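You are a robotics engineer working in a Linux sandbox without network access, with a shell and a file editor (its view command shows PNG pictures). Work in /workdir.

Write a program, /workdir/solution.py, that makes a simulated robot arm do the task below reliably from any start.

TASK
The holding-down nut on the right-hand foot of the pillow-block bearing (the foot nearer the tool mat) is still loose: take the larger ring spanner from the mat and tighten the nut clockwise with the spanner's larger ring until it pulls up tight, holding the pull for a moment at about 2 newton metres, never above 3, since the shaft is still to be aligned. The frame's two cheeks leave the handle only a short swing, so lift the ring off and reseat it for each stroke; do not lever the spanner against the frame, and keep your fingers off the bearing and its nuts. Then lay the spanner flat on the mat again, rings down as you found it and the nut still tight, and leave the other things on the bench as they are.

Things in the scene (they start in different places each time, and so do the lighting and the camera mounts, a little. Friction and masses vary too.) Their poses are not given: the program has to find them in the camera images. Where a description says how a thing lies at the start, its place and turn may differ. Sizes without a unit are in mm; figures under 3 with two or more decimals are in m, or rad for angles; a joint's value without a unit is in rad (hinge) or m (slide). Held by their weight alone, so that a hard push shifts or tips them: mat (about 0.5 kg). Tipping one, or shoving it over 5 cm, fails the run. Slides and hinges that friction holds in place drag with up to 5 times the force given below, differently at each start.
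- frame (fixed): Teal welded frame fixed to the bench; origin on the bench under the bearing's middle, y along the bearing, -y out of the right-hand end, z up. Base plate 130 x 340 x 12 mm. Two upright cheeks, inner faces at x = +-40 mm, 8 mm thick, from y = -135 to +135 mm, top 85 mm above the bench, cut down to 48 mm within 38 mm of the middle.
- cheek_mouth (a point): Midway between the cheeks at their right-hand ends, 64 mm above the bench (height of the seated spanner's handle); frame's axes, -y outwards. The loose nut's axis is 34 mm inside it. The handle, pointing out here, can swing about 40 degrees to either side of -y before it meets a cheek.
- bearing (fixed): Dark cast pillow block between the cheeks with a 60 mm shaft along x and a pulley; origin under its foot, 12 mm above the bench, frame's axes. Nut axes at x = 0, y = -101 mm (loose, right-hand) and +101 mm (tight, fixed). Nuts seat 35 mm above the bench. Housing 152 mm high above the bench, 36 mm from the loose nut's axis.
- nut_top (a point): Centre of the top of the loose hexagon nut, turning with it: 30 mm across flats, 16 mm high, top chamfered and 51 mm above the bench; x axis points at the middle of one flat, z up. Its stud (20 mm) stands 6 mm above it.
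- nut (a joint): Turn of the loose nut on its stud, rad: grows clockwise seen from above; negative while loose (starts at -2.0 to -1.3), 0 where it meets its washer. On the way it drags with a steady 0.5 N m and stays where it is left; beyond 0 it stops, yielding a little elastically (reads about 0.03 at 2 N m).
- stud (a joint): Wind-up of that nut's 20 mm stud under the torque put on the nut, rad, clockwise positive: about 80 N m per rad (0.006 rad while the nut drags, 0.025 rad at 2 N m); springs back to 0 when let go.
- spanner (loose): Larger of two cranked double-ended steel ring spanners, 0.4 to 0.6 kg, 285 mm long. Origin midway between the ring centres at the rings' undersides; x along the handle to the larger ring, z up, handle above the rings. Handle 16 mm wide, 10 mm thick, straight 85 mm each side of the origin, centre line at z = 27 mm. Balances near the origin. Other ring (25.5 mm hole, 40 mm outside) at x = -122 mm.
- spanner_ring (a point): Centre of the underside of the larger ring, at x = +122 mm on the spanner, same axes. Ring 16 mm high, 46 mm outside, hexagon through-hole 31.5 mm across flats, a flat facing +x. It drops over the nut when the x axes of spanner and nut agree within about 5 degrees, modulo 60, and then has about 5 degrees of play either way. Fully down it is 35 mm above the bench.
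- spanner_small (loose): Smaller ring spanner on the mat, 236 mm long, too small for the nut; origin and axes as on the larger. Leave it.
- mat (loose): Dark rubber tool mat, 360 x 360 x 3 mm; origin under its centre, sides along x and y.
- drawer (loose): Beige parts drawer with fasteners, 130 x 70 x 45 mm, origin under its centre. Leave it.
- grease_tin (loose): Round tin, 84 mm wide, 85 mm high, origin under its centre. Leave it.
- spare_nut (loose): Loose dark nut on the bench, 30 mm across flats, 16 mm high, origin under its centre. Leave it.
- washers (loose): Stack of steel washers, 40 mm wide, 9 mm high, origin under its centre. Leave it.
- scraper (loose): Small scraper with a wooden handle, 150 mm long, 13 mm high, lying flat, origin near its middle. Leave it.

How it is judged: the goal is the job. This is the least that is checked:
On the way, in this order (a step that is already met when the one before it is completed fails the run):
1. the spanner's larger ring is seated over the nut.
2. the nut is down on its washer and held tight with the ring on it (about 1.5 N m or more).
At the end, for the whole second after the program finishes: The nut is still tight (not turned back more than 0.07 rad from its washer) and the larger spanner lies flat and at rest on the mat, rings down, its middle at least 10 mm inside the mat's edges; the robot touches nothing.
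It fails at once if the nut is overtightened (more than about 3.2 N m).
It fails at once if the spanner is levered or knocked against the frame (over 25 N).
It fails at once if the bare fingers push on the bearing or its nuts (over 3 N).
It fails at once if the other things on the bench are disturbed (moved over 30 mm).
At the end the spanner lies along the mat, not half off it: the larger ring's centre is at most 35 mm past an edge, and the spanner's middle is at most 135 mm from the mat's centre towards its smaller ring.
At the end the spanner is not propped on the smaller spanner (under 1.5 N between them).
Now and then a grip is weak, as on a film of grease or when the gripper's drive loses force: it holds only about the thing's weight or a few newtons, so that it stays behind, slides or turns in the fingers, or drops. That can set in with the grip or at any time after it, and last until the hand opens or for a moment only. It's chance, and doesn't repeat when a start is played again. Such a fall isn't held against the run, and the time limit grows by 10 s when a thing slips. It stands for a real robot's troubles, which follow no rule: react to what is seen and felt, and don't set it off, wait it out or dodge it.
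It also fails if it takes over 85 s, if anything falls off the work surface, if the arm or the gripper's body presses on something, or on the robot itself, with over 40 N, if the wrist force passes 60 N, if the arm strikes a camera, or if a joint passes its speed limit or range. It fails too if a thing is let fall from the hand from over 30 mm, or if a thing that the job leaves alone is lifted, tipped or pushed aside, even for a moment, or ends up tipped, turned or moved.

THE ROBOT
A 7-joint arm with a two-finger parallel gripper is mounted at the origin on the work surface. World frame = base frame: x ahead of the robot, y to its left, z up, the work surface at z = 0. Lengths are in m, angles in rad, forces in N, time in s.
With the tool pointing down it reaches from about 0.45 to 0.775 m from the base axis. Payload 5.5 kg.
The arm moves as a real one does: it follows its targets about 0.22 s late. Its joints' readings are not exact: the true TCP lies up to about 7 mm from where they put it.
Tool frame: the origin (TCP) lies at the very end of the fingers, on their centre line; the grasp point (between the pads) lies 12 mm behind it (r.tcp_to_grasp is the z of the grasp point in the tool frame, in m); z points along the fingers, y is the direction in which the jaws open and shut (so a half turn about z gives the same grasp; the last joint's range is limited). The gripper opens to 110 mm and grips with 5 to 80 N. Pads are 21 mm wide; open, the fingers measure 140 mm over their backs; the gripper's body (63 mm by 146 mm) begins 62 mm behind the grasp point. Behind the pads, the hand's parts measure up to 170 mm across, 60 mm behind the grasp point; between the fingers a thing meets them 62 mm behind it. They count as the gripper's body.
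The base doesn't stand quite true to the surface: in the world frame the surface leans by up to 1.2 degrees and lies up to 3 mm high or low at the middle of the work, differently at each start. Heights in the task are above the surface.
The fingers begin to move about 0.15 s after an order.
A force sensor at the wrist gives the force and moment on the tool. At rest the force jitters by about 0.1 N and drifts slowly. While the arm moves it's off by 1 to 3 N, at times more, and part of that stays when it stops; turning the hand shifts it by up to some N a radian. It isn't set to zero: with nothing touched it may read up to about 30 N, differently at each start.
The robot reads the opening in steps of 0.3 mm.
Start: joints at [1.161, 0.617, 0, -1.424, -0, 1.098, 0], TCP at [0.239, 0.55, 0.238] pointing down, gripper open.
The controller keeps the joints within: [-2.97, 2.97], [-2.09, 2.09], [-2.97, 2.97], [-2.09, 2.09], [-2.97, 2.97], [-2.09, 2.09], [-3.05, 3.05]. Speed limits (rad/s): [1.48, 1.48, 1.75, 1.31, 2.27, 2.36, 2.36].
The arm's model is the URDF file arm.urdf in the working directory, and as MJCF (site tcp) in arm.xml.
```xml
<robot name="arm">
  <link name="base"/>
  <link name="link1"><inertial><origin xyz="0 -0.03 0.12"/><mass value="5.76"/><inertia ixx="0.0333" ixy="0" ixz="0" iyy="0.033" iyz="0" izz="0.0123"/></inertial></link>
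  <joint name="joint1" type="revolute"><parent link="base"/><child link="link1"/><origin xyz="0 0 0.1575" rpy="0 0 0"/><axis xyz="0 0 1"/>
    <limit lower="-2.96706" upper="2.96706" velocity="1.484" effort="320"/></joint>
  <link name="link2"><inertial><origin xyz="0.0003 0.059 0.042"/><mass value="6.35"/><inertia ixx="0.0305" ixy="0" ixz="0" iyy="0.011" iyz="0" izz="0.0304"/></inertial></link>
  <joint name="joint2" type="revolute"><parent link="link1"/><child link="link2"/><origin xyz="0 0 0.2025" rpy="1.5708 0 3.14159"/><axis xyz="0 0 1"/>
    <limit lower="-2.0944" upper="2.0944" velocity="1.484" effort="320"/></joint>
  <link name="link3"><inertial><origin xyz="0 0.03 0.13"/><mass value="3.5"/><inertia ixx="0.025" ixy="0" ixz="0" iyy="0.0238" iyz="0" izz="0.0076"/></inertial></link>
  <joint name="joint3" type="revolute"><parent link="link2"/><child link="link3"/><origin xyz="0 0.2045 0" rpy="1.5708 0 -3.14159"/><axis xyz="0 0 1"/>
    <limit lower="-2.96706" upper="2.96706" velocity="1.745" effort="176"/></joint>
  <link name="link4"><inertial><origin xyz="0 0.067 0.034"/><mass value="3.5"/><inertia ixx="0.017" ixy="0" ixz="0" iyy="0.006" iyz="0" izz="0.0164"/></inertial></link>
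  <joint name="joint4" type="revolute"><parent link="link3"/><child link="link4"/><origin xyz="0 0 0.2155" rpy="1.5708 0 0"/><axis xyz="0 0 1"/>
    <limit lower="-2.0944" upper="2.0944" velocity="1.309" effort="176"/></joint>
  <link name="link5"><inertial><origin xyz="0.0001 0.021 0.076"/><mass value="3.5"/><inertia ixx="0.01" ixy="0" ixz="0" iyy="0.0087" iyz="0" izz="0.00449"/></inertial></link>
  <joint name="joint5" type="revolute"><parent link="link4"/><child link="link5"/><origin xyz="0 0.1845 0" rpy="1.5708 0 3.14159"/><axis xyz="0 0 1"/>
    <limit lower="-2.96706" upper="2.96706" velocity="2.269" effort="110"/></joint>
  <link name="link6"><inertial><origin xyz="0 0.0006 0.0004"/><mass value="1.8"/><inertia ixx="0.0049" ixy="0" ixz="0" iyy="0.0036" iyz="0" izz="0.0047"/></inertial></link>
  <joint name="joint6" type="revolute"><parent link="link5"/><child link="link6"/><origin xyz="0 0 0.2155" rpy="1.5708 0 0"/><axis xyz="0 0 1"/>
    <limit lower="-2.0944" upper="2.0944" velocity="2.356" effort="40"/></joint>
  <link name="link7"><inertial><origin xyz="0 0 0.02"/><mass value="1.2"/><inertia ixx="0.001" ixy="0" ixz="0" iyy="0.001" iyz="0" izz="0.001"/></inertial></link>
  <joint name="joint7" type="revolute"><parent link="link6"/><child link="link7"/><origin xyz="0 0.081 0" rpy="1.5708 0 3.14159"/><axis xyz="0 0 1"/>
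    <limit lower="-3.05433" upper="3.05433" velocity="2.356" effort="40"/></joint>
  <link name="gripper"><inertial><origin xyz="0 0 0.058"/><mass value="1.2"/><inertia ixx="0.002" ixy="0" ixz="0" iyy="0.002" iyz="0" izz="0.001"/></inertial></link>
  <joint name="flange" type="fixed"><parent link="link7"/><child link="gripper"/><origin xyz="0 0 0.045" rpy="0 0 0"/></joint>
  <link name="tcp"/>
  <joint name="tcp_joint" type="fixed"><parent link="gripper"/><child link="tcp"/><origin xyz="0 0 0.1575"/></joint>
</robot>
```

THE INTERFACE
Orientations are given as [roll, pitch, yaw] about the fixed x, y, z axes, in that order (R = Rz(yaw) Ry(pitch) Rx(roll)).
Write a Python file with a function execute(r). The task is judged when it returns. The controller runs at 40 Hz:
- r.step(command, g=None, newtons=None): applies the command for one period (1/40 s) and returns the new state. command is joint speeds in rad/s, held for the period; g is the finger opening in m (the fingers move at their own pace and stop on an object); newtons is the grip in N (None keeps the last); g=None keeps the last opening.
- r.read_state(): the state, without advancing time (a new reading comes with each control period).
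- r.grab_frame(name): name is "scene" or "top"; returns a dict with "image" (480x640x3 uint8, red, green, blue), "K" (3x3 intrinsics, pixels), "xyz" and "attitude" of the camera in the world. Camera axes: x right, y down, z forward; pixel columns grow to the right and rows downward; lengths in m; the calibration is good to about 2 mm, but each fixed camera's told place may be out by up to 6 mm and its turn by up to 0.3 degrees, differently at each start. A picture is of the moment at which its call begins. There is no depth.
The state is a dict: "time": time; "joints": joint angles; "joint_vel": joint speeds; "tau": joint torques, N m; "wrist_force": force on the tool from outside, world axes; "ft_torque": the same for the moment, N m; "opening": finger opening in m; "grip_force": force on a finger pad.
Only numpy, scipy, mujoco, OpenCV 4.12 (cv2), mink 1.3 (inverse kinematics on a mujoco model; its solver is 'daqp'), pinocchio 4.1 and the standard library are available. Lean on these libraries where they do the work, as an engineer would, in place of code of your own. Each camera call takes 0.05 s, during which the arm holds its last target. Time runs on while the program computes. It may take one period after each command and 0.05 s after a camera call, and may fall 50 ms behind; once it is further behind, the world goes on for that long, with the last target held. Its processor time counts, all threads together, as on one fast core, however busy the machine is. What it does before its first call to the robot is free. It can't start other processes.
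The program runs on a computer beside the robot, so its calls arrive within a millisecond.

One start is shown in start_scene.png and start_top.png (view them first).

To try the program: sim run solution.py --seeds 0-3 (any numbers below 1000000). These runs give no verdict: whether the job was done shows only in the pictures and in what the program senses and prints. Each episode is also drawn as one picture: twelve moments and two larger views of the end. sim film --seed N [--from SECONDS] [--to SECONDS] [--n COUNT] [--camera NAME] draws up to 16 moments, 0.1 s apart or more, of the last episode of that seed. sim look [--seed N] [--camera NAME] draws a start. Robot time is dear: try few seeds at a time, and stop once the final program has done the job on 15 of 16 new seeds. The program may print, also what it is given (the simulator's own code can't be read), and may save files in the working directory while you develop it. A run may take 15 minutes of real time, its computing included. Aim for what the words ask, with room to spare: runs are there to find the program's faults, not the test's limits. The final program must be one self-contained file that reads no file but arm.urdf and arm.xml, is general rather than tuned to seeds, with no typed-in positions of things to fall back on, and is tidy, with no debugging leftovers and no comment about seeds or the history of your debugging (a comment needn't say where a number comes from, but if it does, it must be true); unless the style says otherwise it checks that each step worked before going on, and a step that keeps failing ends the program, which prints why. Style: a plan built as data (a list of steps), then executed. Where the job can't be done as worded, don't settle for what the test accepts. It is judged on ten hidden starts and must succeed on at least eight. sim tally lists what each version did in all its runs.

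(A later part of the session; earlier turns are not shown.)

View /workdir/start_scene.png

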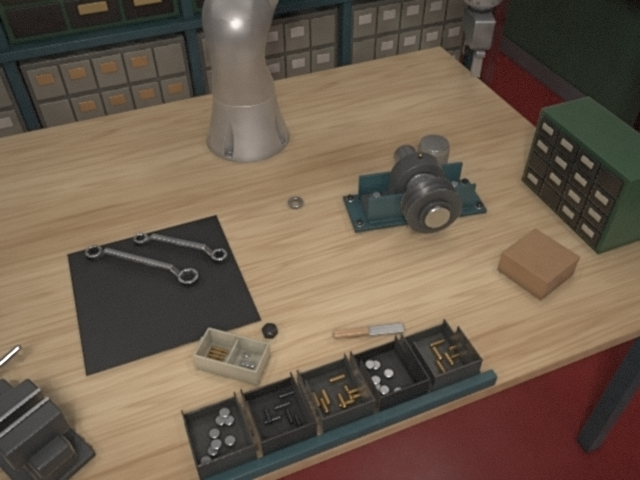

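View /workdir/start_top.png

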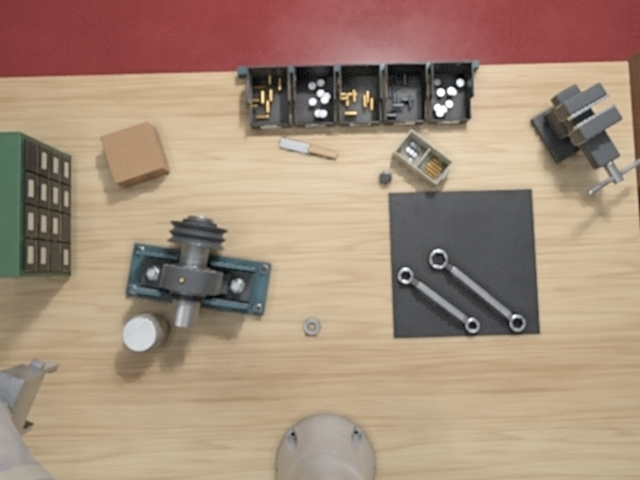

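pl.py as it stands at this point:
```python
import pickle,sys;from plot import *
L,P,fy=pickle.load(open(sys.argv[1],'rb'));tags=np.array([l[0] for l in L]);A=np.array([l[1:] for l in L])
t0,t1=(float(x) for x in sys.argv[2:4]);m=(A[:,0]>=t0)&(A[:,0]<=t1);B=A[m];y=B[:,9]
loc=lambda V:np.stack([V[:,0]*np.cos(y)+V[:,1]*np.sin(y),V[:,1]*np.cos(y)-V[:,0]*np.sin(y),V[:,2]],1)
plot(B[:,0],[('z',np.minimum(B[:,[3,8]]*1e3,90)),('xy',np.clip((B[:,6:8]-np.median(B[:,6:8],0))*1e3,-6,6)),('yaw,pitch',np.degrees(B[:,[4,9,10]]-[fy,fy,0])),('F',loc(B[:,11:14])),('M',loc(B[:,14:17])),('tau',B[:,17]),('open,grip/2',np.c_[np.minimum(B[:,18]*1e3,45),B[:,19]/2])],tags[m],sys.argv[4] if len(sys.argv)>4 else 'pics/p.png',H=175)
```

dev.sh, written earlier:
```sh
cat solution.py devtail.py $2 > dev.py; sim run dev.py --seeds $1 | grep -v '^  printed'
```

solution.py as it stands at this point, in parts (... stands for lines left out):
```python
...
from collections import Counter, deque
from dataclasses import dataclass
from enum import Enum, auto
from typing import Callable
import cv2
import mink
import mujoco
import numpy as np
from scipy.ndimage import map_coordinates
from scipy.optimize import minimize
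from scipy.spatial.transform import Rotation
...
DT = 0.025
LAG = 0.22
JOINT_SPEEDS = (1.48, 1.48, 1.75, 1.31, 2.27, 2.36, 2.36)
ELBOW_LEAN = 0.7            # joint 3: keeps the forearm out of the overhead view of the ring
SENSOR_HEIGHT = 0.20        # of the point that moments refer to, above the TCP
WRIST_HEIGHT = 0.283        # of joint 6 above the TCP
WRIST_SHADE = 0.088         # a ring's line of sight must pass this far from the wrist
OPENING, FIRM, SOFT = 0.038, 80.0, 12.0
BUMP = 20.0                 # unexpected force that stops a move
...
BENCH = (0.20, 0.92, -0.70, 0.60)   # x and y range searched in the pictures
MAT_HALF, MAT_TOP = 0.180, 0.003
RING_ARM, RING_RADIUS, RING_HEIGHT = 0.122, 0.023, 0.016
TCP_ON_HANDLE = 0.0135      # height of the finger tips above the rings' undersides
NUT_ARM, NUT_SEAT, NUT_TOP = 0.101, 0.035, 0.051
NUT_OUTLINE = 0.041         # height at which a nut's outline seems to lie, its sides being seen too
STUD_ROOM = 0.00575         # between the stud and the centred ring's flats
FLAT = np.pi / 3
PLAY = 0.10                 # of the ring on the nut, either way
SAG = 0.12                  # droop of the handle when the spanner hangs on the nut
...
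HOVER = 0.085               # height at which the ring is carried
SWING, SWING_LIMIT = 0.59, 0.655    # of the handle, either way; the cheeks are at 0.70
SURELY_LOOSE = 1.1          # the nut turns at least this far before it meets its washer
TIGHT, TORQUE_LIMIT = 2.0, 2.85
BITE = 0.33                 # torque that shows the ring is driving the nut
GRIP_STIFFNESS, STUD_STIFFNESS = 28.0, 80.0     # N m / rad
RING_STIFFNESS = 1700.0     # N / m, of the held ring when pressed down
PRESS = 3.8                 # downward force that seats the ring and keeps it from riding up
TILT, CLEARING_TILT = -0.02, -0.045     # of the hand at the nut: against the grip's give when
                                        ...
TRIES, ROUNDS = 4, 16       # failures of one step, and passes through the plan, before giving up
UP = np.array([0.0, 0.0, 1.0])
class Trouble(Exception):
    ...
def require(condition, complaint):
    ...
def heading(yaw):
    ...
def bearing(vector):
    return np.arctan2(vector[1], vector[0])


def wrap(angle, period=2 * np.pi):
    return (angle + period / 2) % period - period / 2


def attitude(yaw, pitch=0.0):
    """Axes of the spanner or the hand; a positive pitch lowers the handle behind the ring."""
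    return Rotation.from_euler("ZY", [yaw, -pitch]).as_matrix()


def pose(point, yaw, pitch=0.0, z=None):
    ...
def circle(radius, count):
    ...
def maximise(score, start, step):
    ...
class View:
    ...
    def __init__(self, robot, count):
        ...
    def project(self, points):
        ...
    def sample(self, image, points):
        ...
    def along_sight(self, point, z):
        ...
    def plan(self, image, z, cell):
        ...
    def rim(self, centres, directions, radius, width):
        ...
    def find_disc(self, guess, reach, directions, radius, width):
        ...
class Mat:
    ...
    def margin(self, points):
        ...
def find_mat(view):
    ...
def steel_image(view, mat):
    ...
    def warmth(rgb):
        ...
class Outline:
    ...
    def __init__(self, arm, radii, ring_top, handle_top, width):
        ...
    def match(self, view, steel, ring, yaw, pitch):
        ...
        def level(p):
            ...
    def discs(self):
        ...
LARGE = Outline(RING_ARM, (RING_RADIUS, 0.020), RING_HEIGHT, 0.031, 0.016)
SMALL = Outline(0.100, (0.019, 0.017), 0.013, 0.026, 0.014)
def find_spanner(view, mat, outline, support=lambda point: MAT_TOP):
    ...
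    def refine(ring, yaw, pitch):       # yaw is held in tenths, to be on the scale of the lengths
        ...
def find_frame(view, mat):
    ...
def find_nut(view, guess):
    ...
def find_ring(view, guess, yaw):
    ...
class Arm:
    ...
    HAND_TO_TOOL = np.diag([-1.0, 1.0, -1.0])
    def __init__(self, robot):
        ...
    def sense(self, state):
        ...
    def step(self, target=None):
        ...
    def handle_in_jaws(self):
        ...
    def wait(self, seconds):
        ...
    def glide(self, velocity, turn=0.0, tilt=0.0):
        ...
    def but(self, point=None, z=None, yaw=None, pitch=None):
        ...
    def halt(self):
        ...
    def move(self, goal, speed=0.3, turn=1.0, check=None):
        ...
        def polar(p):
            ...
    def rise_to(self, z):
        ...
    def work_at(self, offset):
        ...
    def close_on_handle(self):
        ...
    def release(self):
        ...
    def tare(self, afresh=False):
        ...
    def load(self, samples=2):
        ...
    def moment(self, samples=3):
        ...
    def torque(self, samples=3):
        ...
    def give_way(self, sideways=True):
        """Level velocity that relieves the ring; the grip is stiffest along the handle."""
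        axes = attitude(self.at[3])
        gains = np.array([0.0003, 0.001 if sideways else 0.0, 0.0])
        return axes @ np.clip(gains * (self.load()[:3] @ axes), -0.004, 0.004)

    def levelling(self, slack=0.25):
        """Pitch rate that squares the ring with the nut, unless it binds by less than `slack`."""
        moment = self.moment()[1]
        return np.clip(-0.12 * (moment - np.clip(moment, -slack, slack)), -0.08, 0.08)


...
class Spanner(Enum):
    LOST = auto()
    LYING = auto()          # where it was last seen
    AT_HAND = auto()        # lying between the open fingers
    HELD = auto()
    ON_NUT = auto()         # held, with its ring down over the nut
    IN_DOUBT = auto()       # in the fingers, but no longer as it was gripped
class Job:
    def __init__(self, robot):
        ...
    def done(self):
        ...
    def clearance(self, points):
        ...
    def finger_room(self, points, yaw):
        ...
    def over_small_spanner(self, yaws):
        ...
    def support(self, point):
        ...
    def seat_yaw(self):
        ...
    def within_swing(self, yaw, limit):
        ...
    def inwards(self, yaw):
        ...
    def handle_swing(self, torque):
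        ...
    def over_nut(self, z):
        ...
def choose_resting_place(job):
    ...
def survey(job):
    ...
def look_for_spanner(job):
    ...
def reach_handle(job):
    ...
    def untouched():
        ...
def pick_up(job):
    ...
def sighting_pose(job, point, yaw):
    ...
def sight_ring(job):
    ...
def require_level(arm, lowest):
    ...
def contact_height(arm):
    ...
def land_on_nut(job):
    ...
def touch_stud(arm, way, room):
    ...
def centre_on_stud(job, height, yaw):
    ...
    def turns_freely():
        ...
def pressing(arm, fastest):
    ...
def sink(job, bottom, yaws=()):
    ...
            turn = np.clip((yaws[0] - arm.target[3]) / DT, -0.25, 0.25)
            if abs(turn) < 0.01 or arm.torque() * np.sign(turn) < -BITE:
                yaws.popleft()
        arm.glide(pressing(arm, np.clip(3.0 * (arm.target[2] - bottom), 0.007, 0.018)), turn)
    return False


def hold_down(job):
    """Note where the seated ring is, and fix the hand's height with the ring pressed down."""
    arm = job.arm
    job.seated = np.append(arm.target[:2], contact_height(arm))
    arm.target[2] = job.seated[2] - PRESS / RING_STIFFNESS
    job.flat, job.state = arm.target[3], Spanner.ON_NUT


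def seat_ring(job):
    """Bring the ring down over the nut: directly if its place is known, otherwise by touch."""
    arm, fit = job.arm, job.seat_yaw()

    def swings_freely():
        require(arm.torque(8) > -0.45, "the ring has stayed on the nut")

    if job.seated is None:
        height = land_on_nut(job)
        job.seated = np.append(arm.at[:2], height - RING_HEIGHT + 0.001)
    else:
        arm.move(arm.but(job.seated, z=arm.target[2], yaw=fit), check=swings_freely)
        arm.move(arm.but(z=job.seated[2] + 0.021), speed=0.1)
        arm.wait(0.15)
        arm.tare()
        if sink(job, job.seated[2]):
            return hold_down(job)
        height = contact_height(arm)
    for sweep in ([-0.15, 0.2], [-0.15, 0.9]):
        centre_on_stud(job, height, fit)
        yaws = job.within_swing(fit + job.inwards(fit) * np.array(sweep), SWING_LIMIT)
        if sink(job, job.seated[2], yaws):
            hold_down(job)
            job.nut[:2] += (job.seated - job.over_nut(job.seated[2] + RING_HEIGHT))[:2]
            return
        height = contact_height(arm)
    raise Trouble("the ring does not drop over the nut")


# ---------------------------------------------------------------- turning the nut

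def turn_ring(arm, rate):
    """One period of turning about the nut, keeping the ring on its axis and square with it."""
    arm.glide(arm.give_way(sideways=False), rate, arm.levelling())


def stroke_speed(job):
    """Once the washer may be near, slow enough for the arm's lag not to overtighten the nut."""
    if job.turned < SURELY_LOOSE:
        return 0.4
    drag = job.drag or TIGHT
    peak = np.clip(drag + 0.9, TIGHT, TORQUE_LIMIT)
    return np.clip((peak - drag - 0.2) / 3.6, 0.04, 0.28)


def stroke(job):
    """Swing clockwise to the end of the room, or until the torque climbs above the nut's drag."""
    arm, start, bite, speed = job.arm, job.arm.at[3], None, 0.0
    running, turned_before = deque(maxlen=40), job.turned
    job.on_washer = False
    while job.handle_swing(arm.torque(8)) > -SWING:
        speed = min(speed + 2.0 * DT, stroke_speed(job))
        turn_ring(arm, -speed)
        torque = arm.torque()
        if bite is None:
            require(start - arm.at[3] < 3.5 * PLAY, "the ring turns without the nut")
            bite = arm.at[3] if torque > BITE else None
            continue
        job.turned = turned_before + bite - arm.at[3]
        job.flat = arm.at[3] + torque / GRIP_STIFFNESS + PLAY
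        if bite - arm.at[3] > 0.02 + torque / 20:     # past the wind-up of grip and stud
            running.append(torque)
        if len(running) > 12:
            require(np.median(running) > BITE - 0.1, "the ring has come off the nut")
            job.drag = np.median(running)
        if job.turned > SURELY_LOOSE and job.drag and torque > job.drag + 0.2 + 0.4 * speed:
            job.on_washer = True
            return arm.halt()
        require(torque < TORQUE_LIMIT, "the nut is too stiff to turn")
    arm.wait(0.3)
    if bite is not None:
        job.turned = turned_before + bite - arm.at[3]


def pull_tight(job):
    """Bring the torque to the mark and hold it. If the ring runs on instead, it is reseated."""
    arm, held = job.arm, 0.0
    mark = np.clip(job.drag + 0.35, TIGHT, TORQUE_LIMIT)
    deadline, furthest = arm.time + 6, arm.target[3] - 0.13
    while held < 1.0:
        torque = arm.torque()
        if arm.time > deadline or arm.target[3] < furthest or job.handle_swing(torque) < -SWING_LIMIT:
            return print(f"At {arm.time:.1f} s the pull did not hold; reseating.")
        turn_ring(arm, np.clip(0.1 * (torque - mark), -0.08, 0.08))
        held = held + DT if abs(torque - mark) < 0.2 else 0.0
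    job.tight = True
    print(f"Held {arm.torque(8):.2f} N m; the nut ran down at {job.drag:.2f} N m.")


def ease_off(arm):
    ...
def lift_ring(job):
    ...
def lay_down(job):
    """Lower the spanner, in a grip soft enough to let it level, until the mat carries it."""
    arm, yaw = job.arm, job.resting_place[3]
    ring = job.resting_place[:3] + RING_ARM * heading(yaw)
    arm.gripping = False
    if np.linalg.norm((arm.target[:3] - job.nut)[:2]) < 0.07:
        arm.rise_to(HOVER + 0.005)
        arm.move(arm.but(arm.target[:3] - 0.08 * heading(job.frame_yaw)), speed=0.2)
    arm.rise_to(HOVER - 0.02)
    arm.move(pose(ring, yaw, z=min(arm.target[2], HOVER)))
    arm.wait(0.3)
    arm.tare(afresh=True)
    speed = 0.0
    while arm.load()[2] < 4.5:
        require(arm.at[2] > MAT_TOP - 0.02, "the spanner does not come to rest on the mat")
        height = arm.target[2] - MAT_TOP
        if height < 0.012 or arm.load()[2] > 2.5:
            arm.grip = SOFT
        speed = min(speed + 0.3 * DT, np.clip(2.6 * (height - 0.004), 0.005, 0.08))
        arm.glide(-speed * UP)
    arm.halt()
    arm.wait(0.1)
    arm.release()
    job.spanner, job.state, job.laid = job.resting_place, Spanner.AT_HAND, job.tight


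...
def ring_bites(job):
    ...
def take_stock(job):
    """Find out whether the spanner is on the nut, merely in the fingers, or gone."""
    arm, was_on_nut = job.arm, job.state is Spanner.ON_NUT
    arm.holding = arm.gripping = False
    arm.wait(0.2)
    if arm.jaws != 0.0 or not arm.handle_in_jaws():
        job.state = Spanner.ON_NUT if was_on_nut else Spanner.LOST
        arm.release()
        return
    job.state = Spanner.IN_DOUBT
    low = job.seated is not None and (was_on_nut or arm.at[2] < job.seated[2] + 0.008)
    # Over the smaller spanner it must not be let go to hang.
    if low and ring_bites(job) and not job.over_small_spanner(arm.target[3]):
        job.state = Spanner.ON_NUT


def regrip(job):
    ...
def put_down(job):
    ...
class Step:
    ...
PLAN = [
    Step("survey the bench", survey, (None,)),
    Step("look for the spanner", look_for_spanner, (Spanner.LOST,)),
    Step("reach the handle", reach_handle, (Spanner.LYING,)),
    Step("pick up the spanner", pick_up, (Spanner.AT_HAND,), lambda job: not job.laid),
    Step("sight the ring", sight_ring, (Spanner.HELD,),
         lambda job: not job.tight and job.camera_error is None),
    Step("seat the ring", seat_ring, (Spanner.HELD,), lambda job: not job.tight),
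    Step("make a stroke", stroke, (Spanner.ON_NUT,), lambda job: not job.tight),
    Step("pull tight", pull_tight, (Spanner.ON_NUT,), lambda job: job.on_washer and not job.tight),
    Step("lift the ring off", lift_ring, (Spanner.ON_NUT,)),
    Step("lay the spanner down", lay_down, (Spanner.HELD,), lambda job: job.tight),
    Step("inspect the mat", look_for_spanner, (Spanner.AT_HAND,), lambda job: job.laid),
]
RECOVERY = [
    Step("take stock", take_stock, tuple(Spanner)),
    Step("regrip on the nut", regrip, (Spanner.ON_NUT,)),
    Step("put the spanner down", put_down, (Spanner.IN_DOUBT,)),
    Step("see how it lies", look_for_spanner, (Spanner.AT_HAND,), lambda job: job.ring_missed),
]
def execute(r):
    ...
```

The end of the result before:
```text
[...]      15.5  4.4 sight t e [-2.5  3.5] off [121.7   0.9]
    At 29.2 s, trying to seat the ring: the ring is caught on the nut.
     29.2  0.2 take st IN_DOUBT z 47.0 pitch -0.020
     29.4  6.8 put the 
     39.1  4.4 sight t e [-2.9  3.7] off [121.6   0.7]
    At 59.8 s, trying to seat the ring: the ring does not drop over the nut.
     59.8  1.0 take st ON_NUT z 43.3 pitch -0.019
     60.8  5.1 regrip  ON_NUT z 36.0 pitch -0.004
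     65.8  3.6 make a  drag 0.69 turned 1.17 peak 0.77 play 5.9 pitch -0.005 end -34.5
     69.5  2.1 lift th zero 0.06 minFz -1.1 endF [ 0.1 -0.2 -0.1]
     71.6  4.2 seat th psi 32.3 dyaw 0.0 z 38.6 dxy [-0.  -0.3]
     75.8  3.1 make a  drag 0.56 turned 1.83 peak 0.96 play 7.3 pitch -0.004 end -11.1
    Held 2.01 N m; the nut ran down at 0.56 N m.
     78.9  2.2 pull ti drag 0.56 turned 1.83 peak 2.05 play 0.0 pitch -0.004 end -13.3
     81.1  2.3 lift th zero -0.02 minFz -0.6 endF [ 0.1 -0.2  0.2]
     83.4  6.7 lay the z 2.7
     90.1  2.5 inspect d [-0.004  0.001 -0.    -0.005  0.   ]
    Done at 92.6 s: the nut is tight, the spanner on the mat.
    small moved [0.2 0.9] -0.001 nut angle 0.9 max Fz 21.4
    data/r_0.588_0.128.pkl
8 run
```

```bash
cd /workdir; python3 pl.py data/r_0.588_0.128.pkl 19.5 31 pics/p0.png; python3 pl.py data/r_0.588_0.128.pkl 43 70 pics/p1.png; python3 - <<'E'
import pickle,numpy as np,cv2
rows=[]
for f in ('r_0.504_0.090','r_0.504_0.198','r_0.588_0.128'):
    L,P,fy=pickle.load(open('data/%s.pkl'%f,'rb'));a,b=P[0][3].astype('f4'),P[-1][3].astype('f4');sl=np.s_[190:360,370:560]
    rows.append(cv2.resize(np.hstack([a[sl],b[sl],128+3*(b-a)[sl]]),None,fx=2.6,fy=2.6,interpolation=cv2.INTER_CUBIC))
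    A=np.array([l[1:] for l in L]);m=(A[:,0]>5.5)&(A[:,0]<8.5);print(np.abs(A[m,11:13]).max(0))
cv2.imwrite('pics/a.png',np.clip(np.vstack(rows),0,255).astype('u1')[...,::-1])
E
```

View /workdir/pics/p0.png

View /workdir/pics/p1.png

View /workdir/pics/a.png

```text
[1.00637764 0.99217378]
[0.97851499 1.17010118]
[1.01223038 0.77978746]
```

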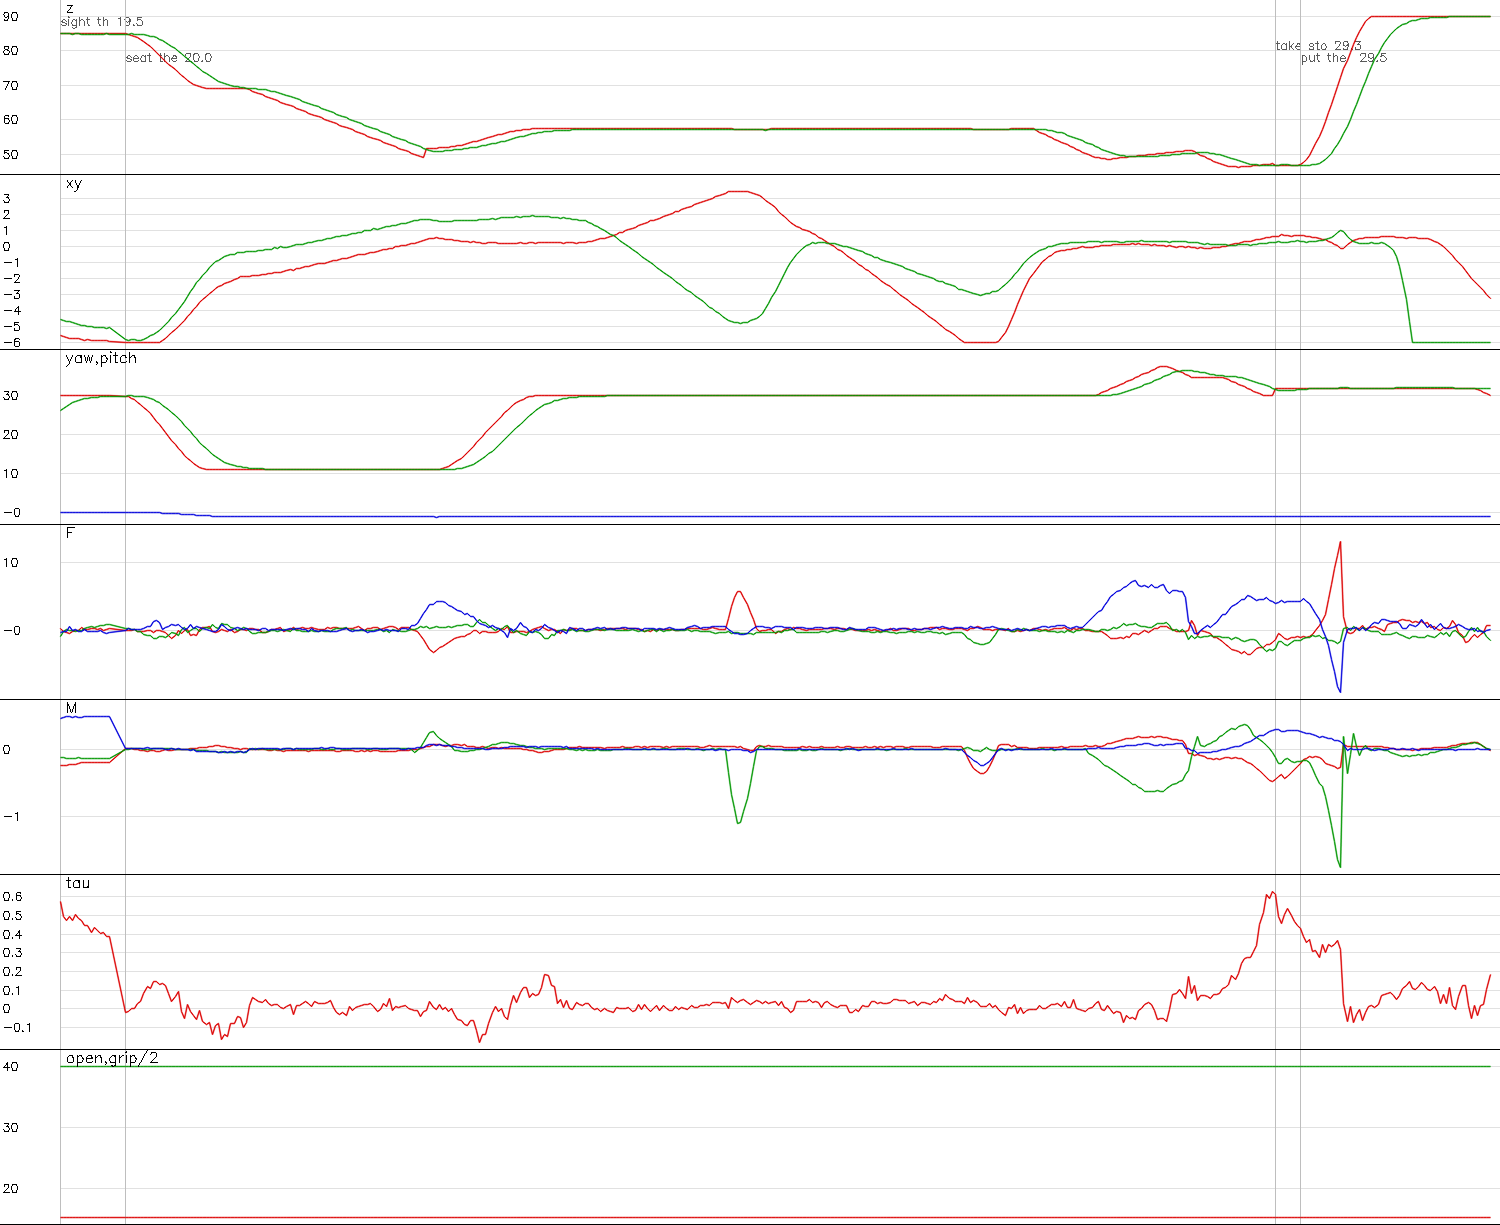

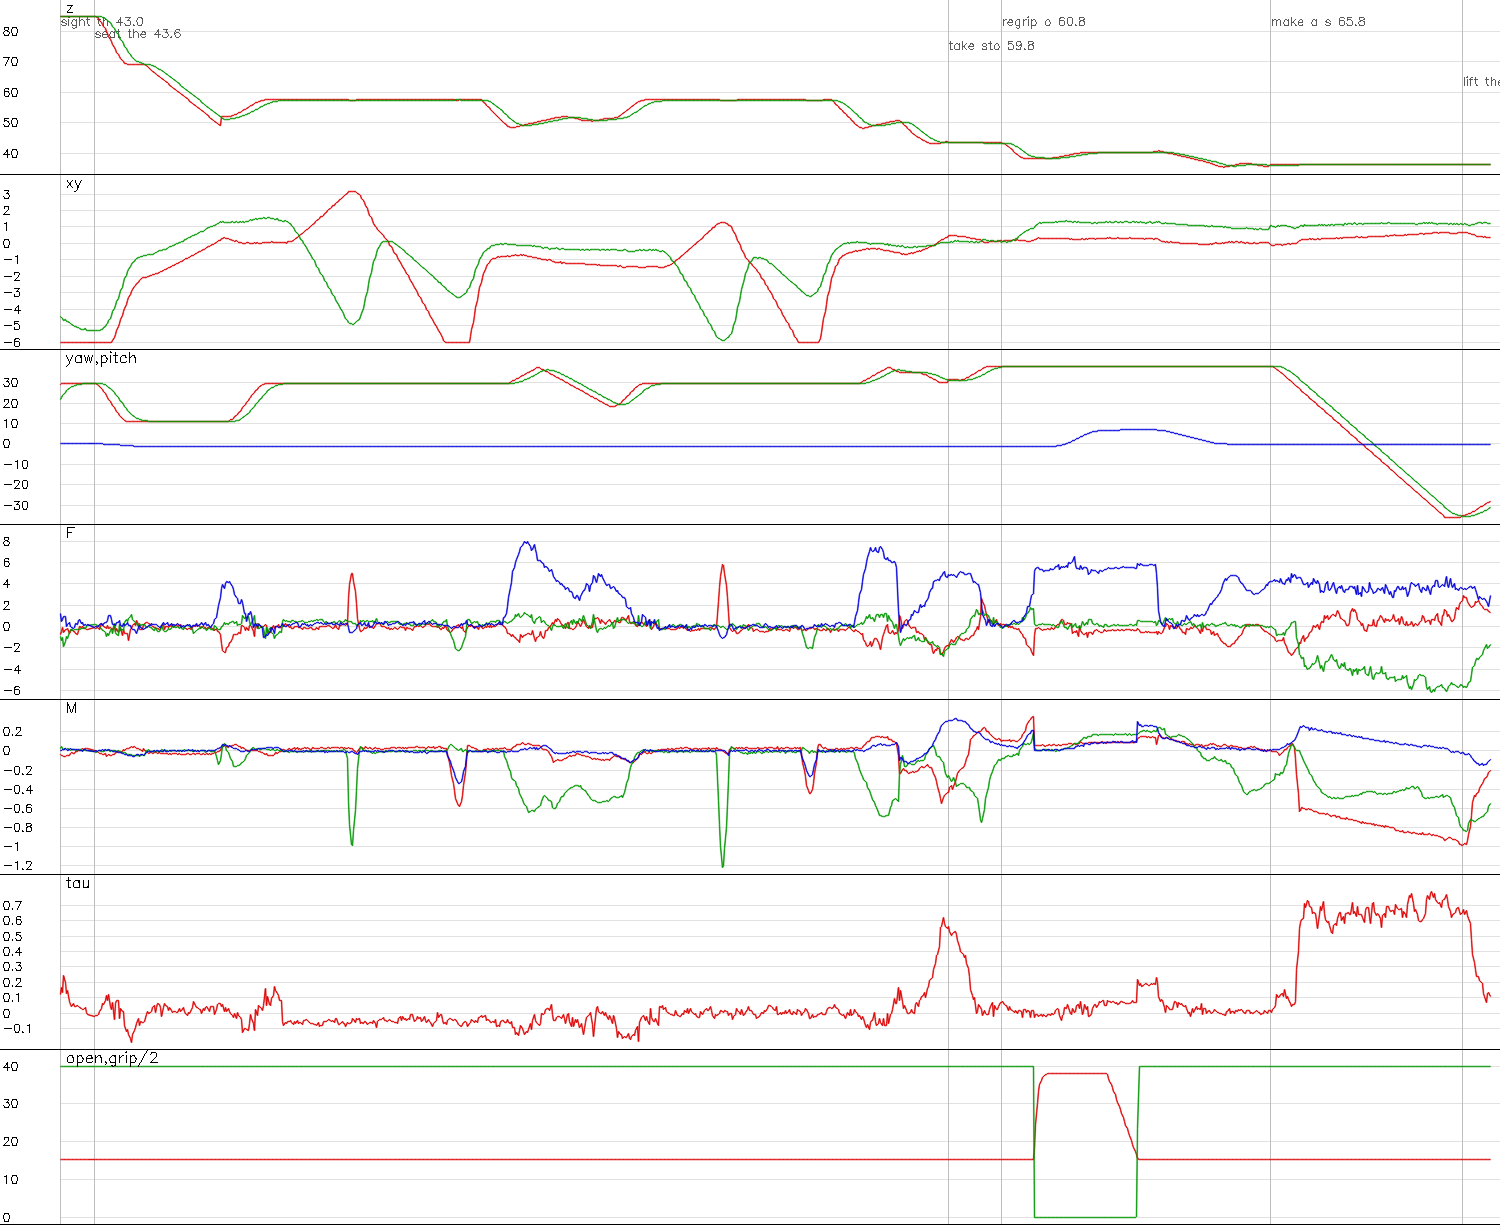

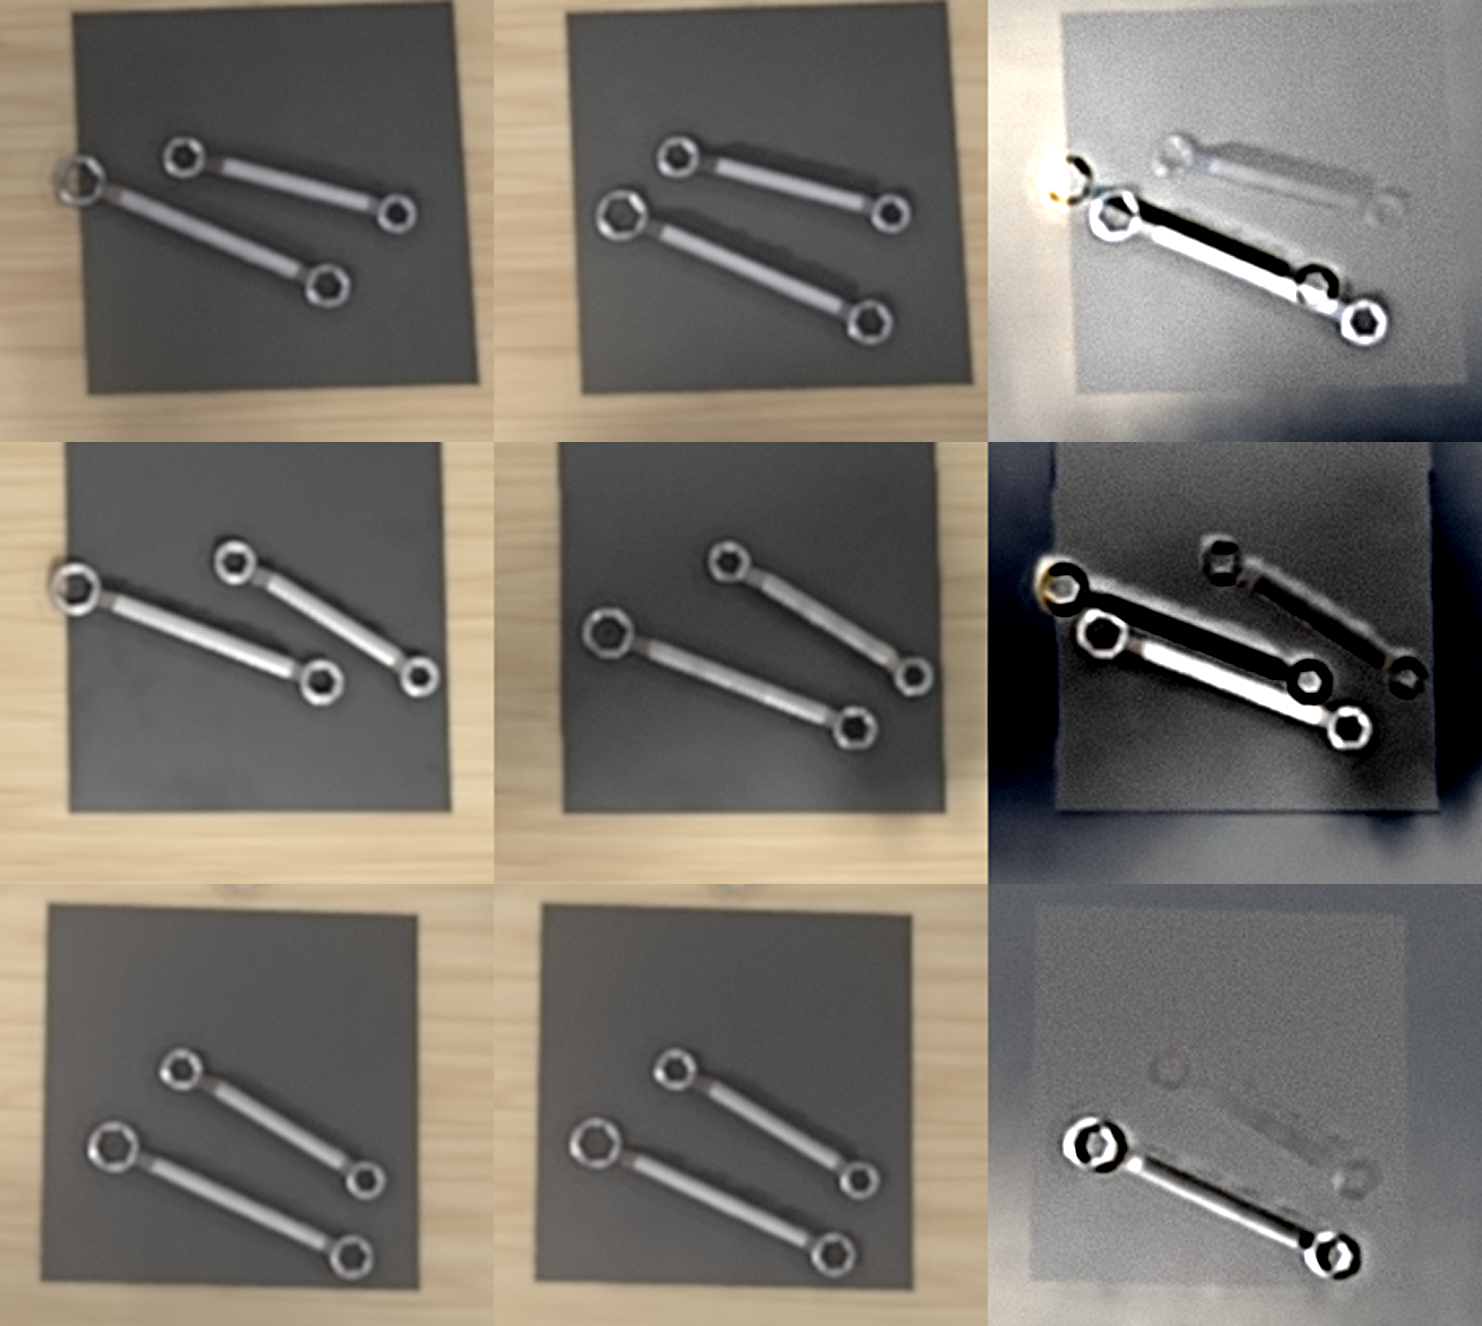

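```bash
cd /workdir; python3 pl.py data/r_0.504_0.198.pkl 31 41 pics/p0.png; python3 pl.py data/r_0.581_0.043.pkl 36 45 pics/p1.png
```

View /workdir/pics/p0.png

View /workdir/pics/p1.png

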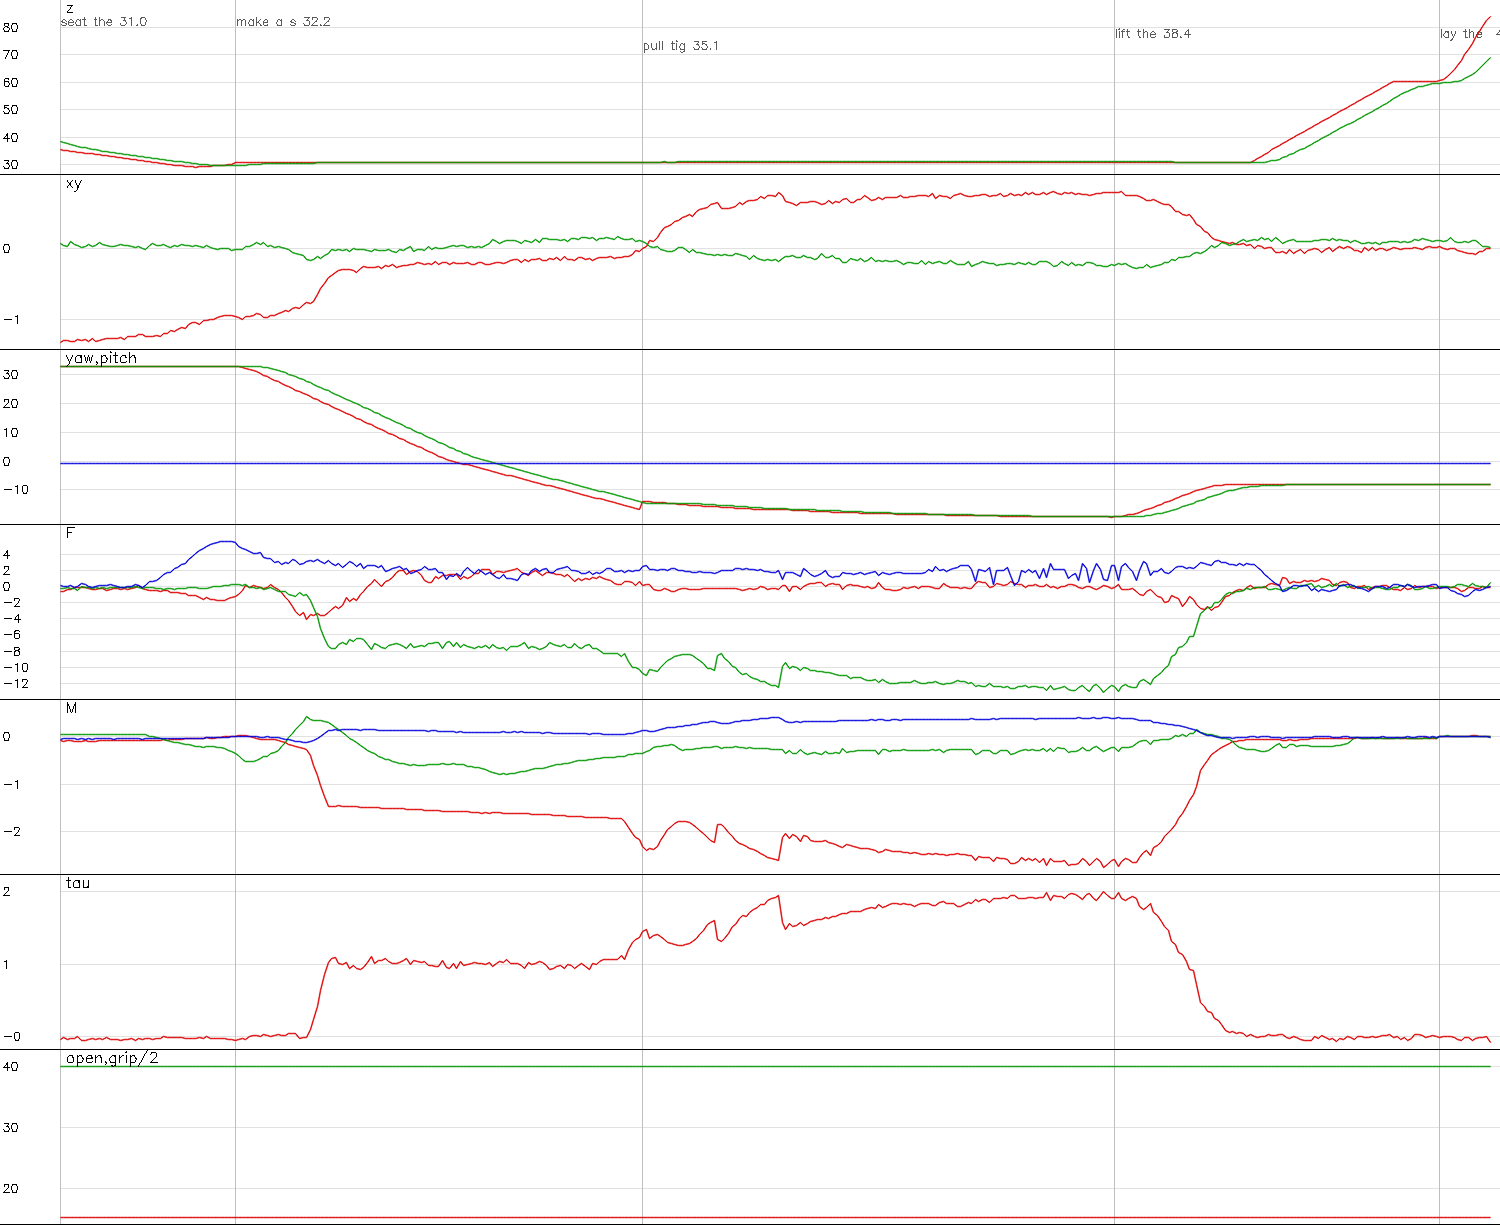

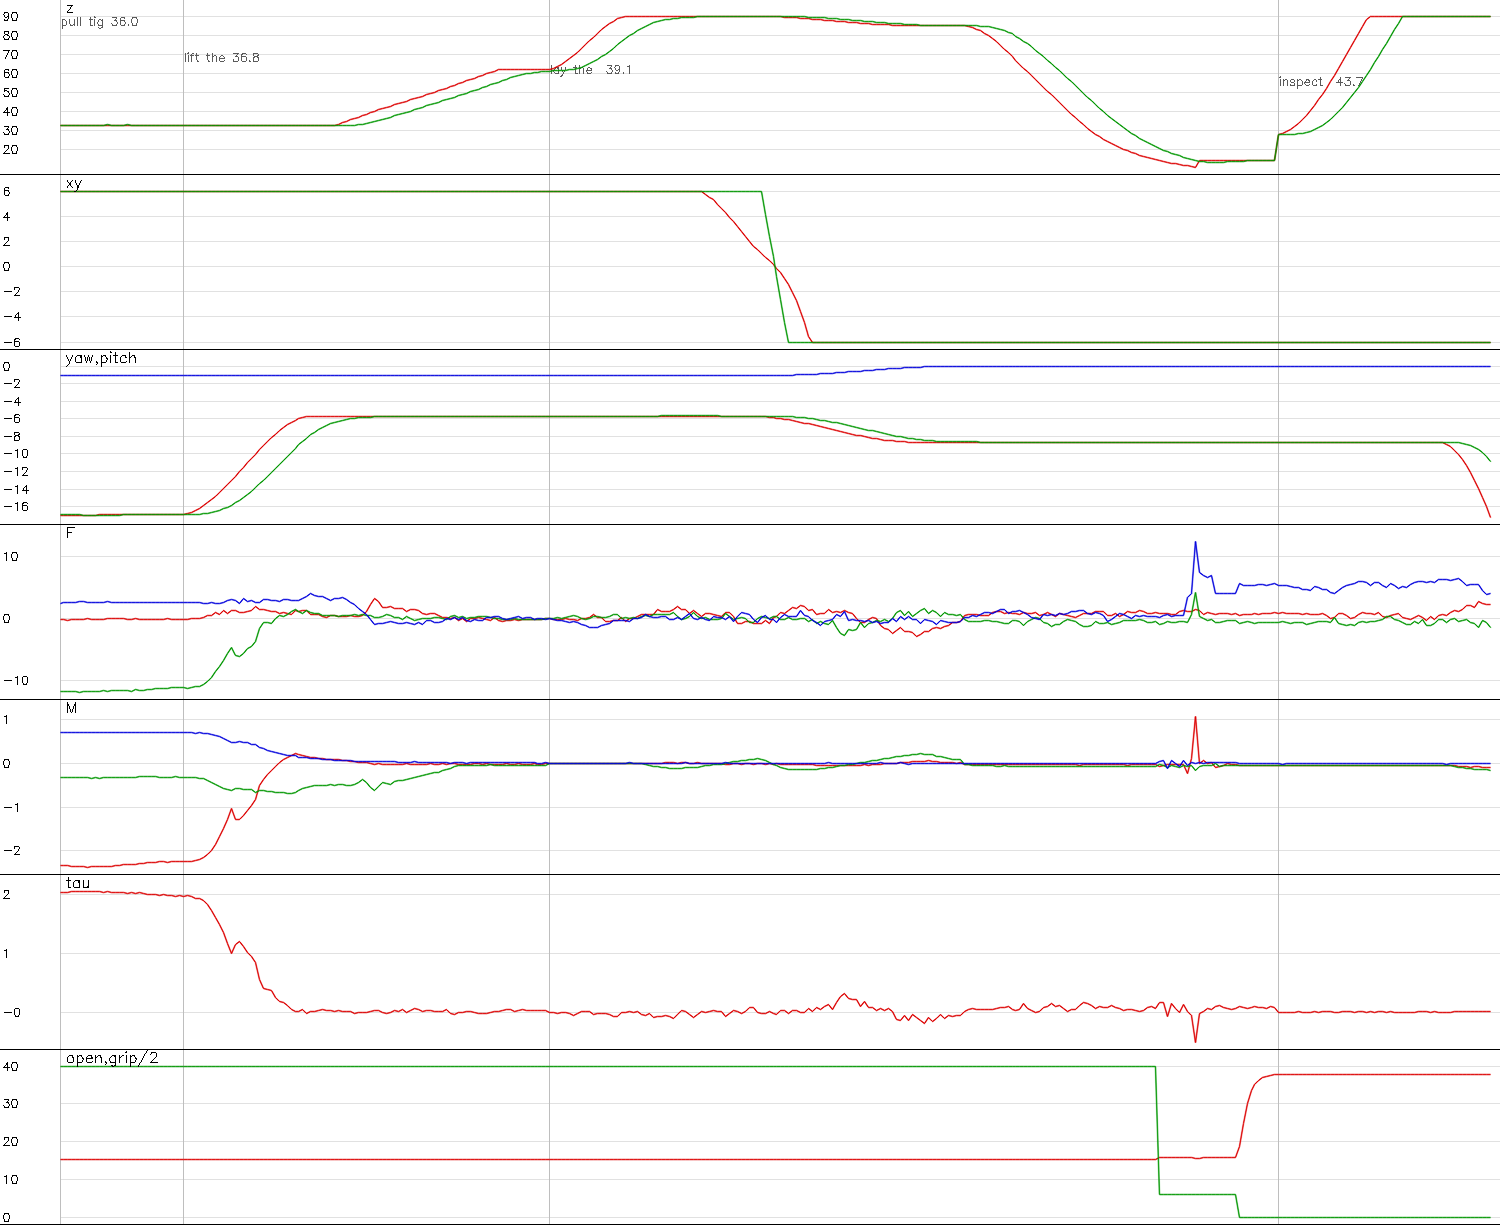

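```bash
cd /workdir; python3 - <<'E'
s=open('solution.py').read()
def rep(a,b):
    global s
    assert s.count(a)==1,(s.count(a),a); s=s.replace(a,b)
def between(a,b,new):
    global s
    i=s.index(a);j=s.index(b,i);s=s[:i]+new+s[j:]
between("def sink(","def hold_down",'''def sweep(job, yaws):
    """Turn the pressed ring through the yaws. If it drops or catches, turn it on into the play."""
    arm, start = job.arm, job.arm.at[3]
    for yaw in yaws:
        deadline = arm.time + 6
        while abs(arm.at[3] - yaw) > 0.012 and arm.time < deadline:
            arm.glide(pressing(arm, 0.012), np.clip((yaw - arm.target[3]) / DT, -0.25, 0.25))
            caught = abs(arm.torque()) > BITE
            if caught or arm.load()[2] < 0.3 * PRESS:
                sense = np.sign(arm.torque() if caught else arm.at[3] - start)
                middle = job.within_swing(arm.at[3] + 0.6 * PLAY * sense, SWING_LIMIT)
                arm.target[3] = arm.at[3]
                arm.move(arm.but(yaw=middle))
                return True
    return False


def sink(job, bottom):
    """Press the ring down until it rests. True if that is at the bottom of the nut."""
    arm, resting = job.arm, 0.0
    deadline = arm.time + 5
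    while resting < 0.3 and arm.time < deadline:
        require_level(arm, bottom - 0.009)
        resting = resting + DT if arm.load()[2] > 0.8 * PRESS else 0.0
        arm.glide(pressing(arm, np.clip(3.0 * (arm.target[2] - bottom), 0.007, 0.016)))
    return arm.at[2] < bottom + 0.003


''')
between("    for sweep in (","    raise Trouble(\"the ring does not drop",'''    bottom = job.seated[2]
    for turns in ([-0.15, 0.2], [-0.15, 0.9]):
        centre_on_stud(job, height, fit)
        yaws = job.within_swing(fit + job.inwards(fit) * np.array(turns), SWING_LIMIT)
        if sink(job, bottom) or (sweep(job, yaws) and sink(job, bottom)):
            hold_down(job)
            job.nut[:2] += (job.seated - job.over_nut(job.seated[2] + RING_HEIGHT))[:2]
            return
        arm.move(arm.but(z=height + 0.002), speed=0.02)
''')
rep("        return axes @ np.clip(gains * (self.load()[:3] @ axes), -0.004, 0.004)","""        force = self.load()[:3] @ axes
        return axes @ np.clip(gains * beyond(force, 0.4), -0.004, 0.004)""")
rep('''        moment = self.moment()[1]
        return np.clip(-0.12 * (moment - np.clip(moment, -slack, slack)), -0.08, 0.08)''','''        return np.clip(-0.12 * beyond(self.moment()[1], slack), -0.08, 0.08)''')
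rep('''def attitude(''','''def beyond(value, slack):
    return value - np.clip(value, -slack, slack)


def attitude(''')
between("def turn_ring","def stroke_speed",'''def turn_ring(job, rate):
    """One period of turning about the nut, keeping the ring on its axis, square and pressed down."""
    arm = job.arm
    may_sink = arm.target[2] > job.seated[2] - 2 * PRESS / RING_STIFFNESS
    down = 0.0008 * max(PRESS - arm.load(8)[2], 0.0) if may_sink else 0.0
    arm.glide(arm.give_way(sideways=False) - down * UP, rate, arm.levelling())


''')
s=s.replace("turn_ring(arm, ","turn_ring(job, ")
rep("arm.target[3] - 0.13","arm.target[3] - 0.17")
rep("if height < 0.012 or arm.load()[2] > 2.5:","if arm.load()[2] > 2.5:")
rep('''        height = arm.target[2] - MAT_TOP
''','')
rep("np.clip(2.6 * (height - 0.004), 0.005, 0.08)","np.clip(2.6 * (arm.target[2] - MAT_TOP - 0.004), 0.005, 0.08)")
rep('"""Lower the spanner, in a grip soft enough to let it level, until the mat carries it."""','"""Lower the spanner until the mat carries it; at the first touch, soften the grip to let it level."""')
rep("arm.at[2] < job.seated[2] + 0.008)","arm.at[2] < job.seated[2] + 0.010)")
open('solution.py','w').write(s)
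E
cat > t2.py <<'E'

_s0=PLAN[0].action
def _bad(job):
    _s0(job)
    if job.nut[1]>.19: job.flat-=.4
object.__setattr__(PLAN[0],'action',_bad)
E
sh dev.sh 17,11,0 t2.py | grep -v -e 'reach t' -e 'pick up off 0.122' -e drawn | cut -c1-150
```

```text
seed 17: ran (53.33 s, 0.68 s of it while the program computed)
  peaks (forces smoothed over 0.04 s; joint_speed as a share of its limit): {'wrist_N': 14.72, 'joint_speed': 0.78}
      0.0  0.0 survey  nut [0.588 0.128] fy 87.1 fit 29.9 sp [ 0.368 -0.346  1.164] rest [ 0.374 -0.336  1.164]
      9.3  4.4 sight t e [-2.7  3.6] off [121.4   0.8]
     13.7 10.9 seat th psi 37.5 dyaw 7.6 z 41.1 dxy [ 0.1 -1.1]
     24.6  3.6 make a  drag 0.58 turned 1.21 peak 0.68 play 2.4 pitch -0.020 end -34.2
     28.2  2.1 lift th zero -0.01 minFz -0.8 endF [-0.3 -0.1  0.3]
     30.3  4.3 seat th psi 32.5 dyaw 0.0 z 41.0 dxy [-0. -0.]
     34.7  3.1 make a  drag 0.56 turned 1.88 peak 0.92 play 6.9 pitch -0.019 end -11.0
    Held 1.99 N m; the nut ran down at 0.56 N m.
     37.8  2.4 pull ti drag 0.56 turned 1.88 peak 2.06 play 0.0 pitch -0.019 end -13.4
     40.2  2.3 lift th zero -0.05 minFz -1.0 endF [0.  0.2 0.1]
     42.5  6.6 lay the z 3.2
     49.1  2.5 inspect d [-0.004  0.002 -0.    -0.005  0.   ]
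    Done at 51.6 s: the nut is tight, the spanner on the mat.
    small moved [0.3 0.9] -0.001 nut angle 2.7 max Fz 21.5
    data/r_0.588_0.127.pkl
seed 11: ran (63.93 s, 0.65 s of it while the program computed)
  peaks (forces smoothed over 0.04 s; joint_speed as a share of its limit): {'wrist_N': 13.52, 'joint_speed': 0.76}
      0.0  0.0 survey  nut [0.504 0.199] fy 79.5 fit 15.8 sp [ 0.455 -0.295  1.202] rest [ 0.416 -0.328  1.202]
      8.9  4.4 sight t e [-2.6 -0.6] off [126.8   0.4]
     13.3 22.3 seat th psi 17.6 dyaw 24.7 z 32.8 dxy [ 1.  -0.9]
     35.6  2.8 make a  drag 1.10 turned 0.76 peak 1.14 play 9.7 pitch -0.020 end -34.4
     38.3  2.2 lift th zero 0.05 minFz -0.5 endF [0.3 0.  0.2]
     40.5  4.4 seat th psi 32.6 dyaw 0.0 z 32.7 dxy [-0.1 -0.1]
     44.8  2.9 make a  drag 1.02 turned 1.44 peak 1.32 play 6.9 pitch -0.019 end -11.4
    Held 1.95 N m; the nut ran down at 1.02 N m.
     47.7  2.7 pull ti drag 1.02 turned 1.44 peak 1.96 play 0.0 pitch -0.019 end -15.0
     50.5  2.3 lift th zero 0.02 minFz -1.2 endF [ 0.1 -0.2  0.1]
     52.8  6.7 lay the z 3.0
     59.5  2.5 inspect d [-0.004 -0.003 -0.    -0.001  0.   ]
    Done at 62.0 s: the nut is tight, the spanner on the mat.
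    small moved [ 0.8 -0.2] -0.001 nut angle -4.2 max Fz 19.8
    data/r_0.505_0.198.pkl
seed 0: ran (50.17 s, 0.77 s of it while the program computed)
  peaks (forces smoothed over 0.04 s; joint_speed as a share of its limit): {'wrist_N': 9.77, 'joint_speed': 0.72}
      0.0  0.0 survey  nut [ 0.548 -0.006] fy 78.6 fit 19.0 sp [ 0.51  -0.423  0.996] rest [ 0.512 -0.407  0.796]
      9.1  4.2 sight t e [ 4.5 -0.3] off [123.2   1.1]
     13.3  9.0 seat th psi 19.0 dyaw 0.0 z 39.2 dxy [1.6 0.1]
     22.3  2.8 make a  drag 1.01 turned 0.88 peak 1.12 play 3.8 pitch -0.045 end -34.2
     25.1  2.2 lift th zero -0.01 minFz -1.2 endF [-0.1 -0.2  0. ]
     27.3  4.2 seat th psi 32.8 dyaw 0.0 z 39.3 dxy [-0.  0.]
     31.5  3.2 make a  drag 1.03 turned 1.59 peak 1.35 play 5.9 pitch -0.044 end -11.4
    Held 2.00 N m; the nut ran down at 1.03 N m.
     34.8  2.3 pull ti drag 1.03 turned 1.59 peak 2.04 play 0.0 pitch -0.044 end -13.1
     37.0  2.3 lift th zero -0.04 minFz -0.9 endF [-0.2  0.7  0.1]
     39.4  6.2 lay the z 3.0
     45.6  2.6 inspect d [ 0.002 -0.003 -0.    -0.005  0.   ]
    Done at 48.2 s: the nut is tight, the spanner on the mat.
    small moved [0.2 0.2] -0.001 nut angle -13.2 max Fz 14.6
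    data/r_0.549_-0.006.pkl
3 run
```

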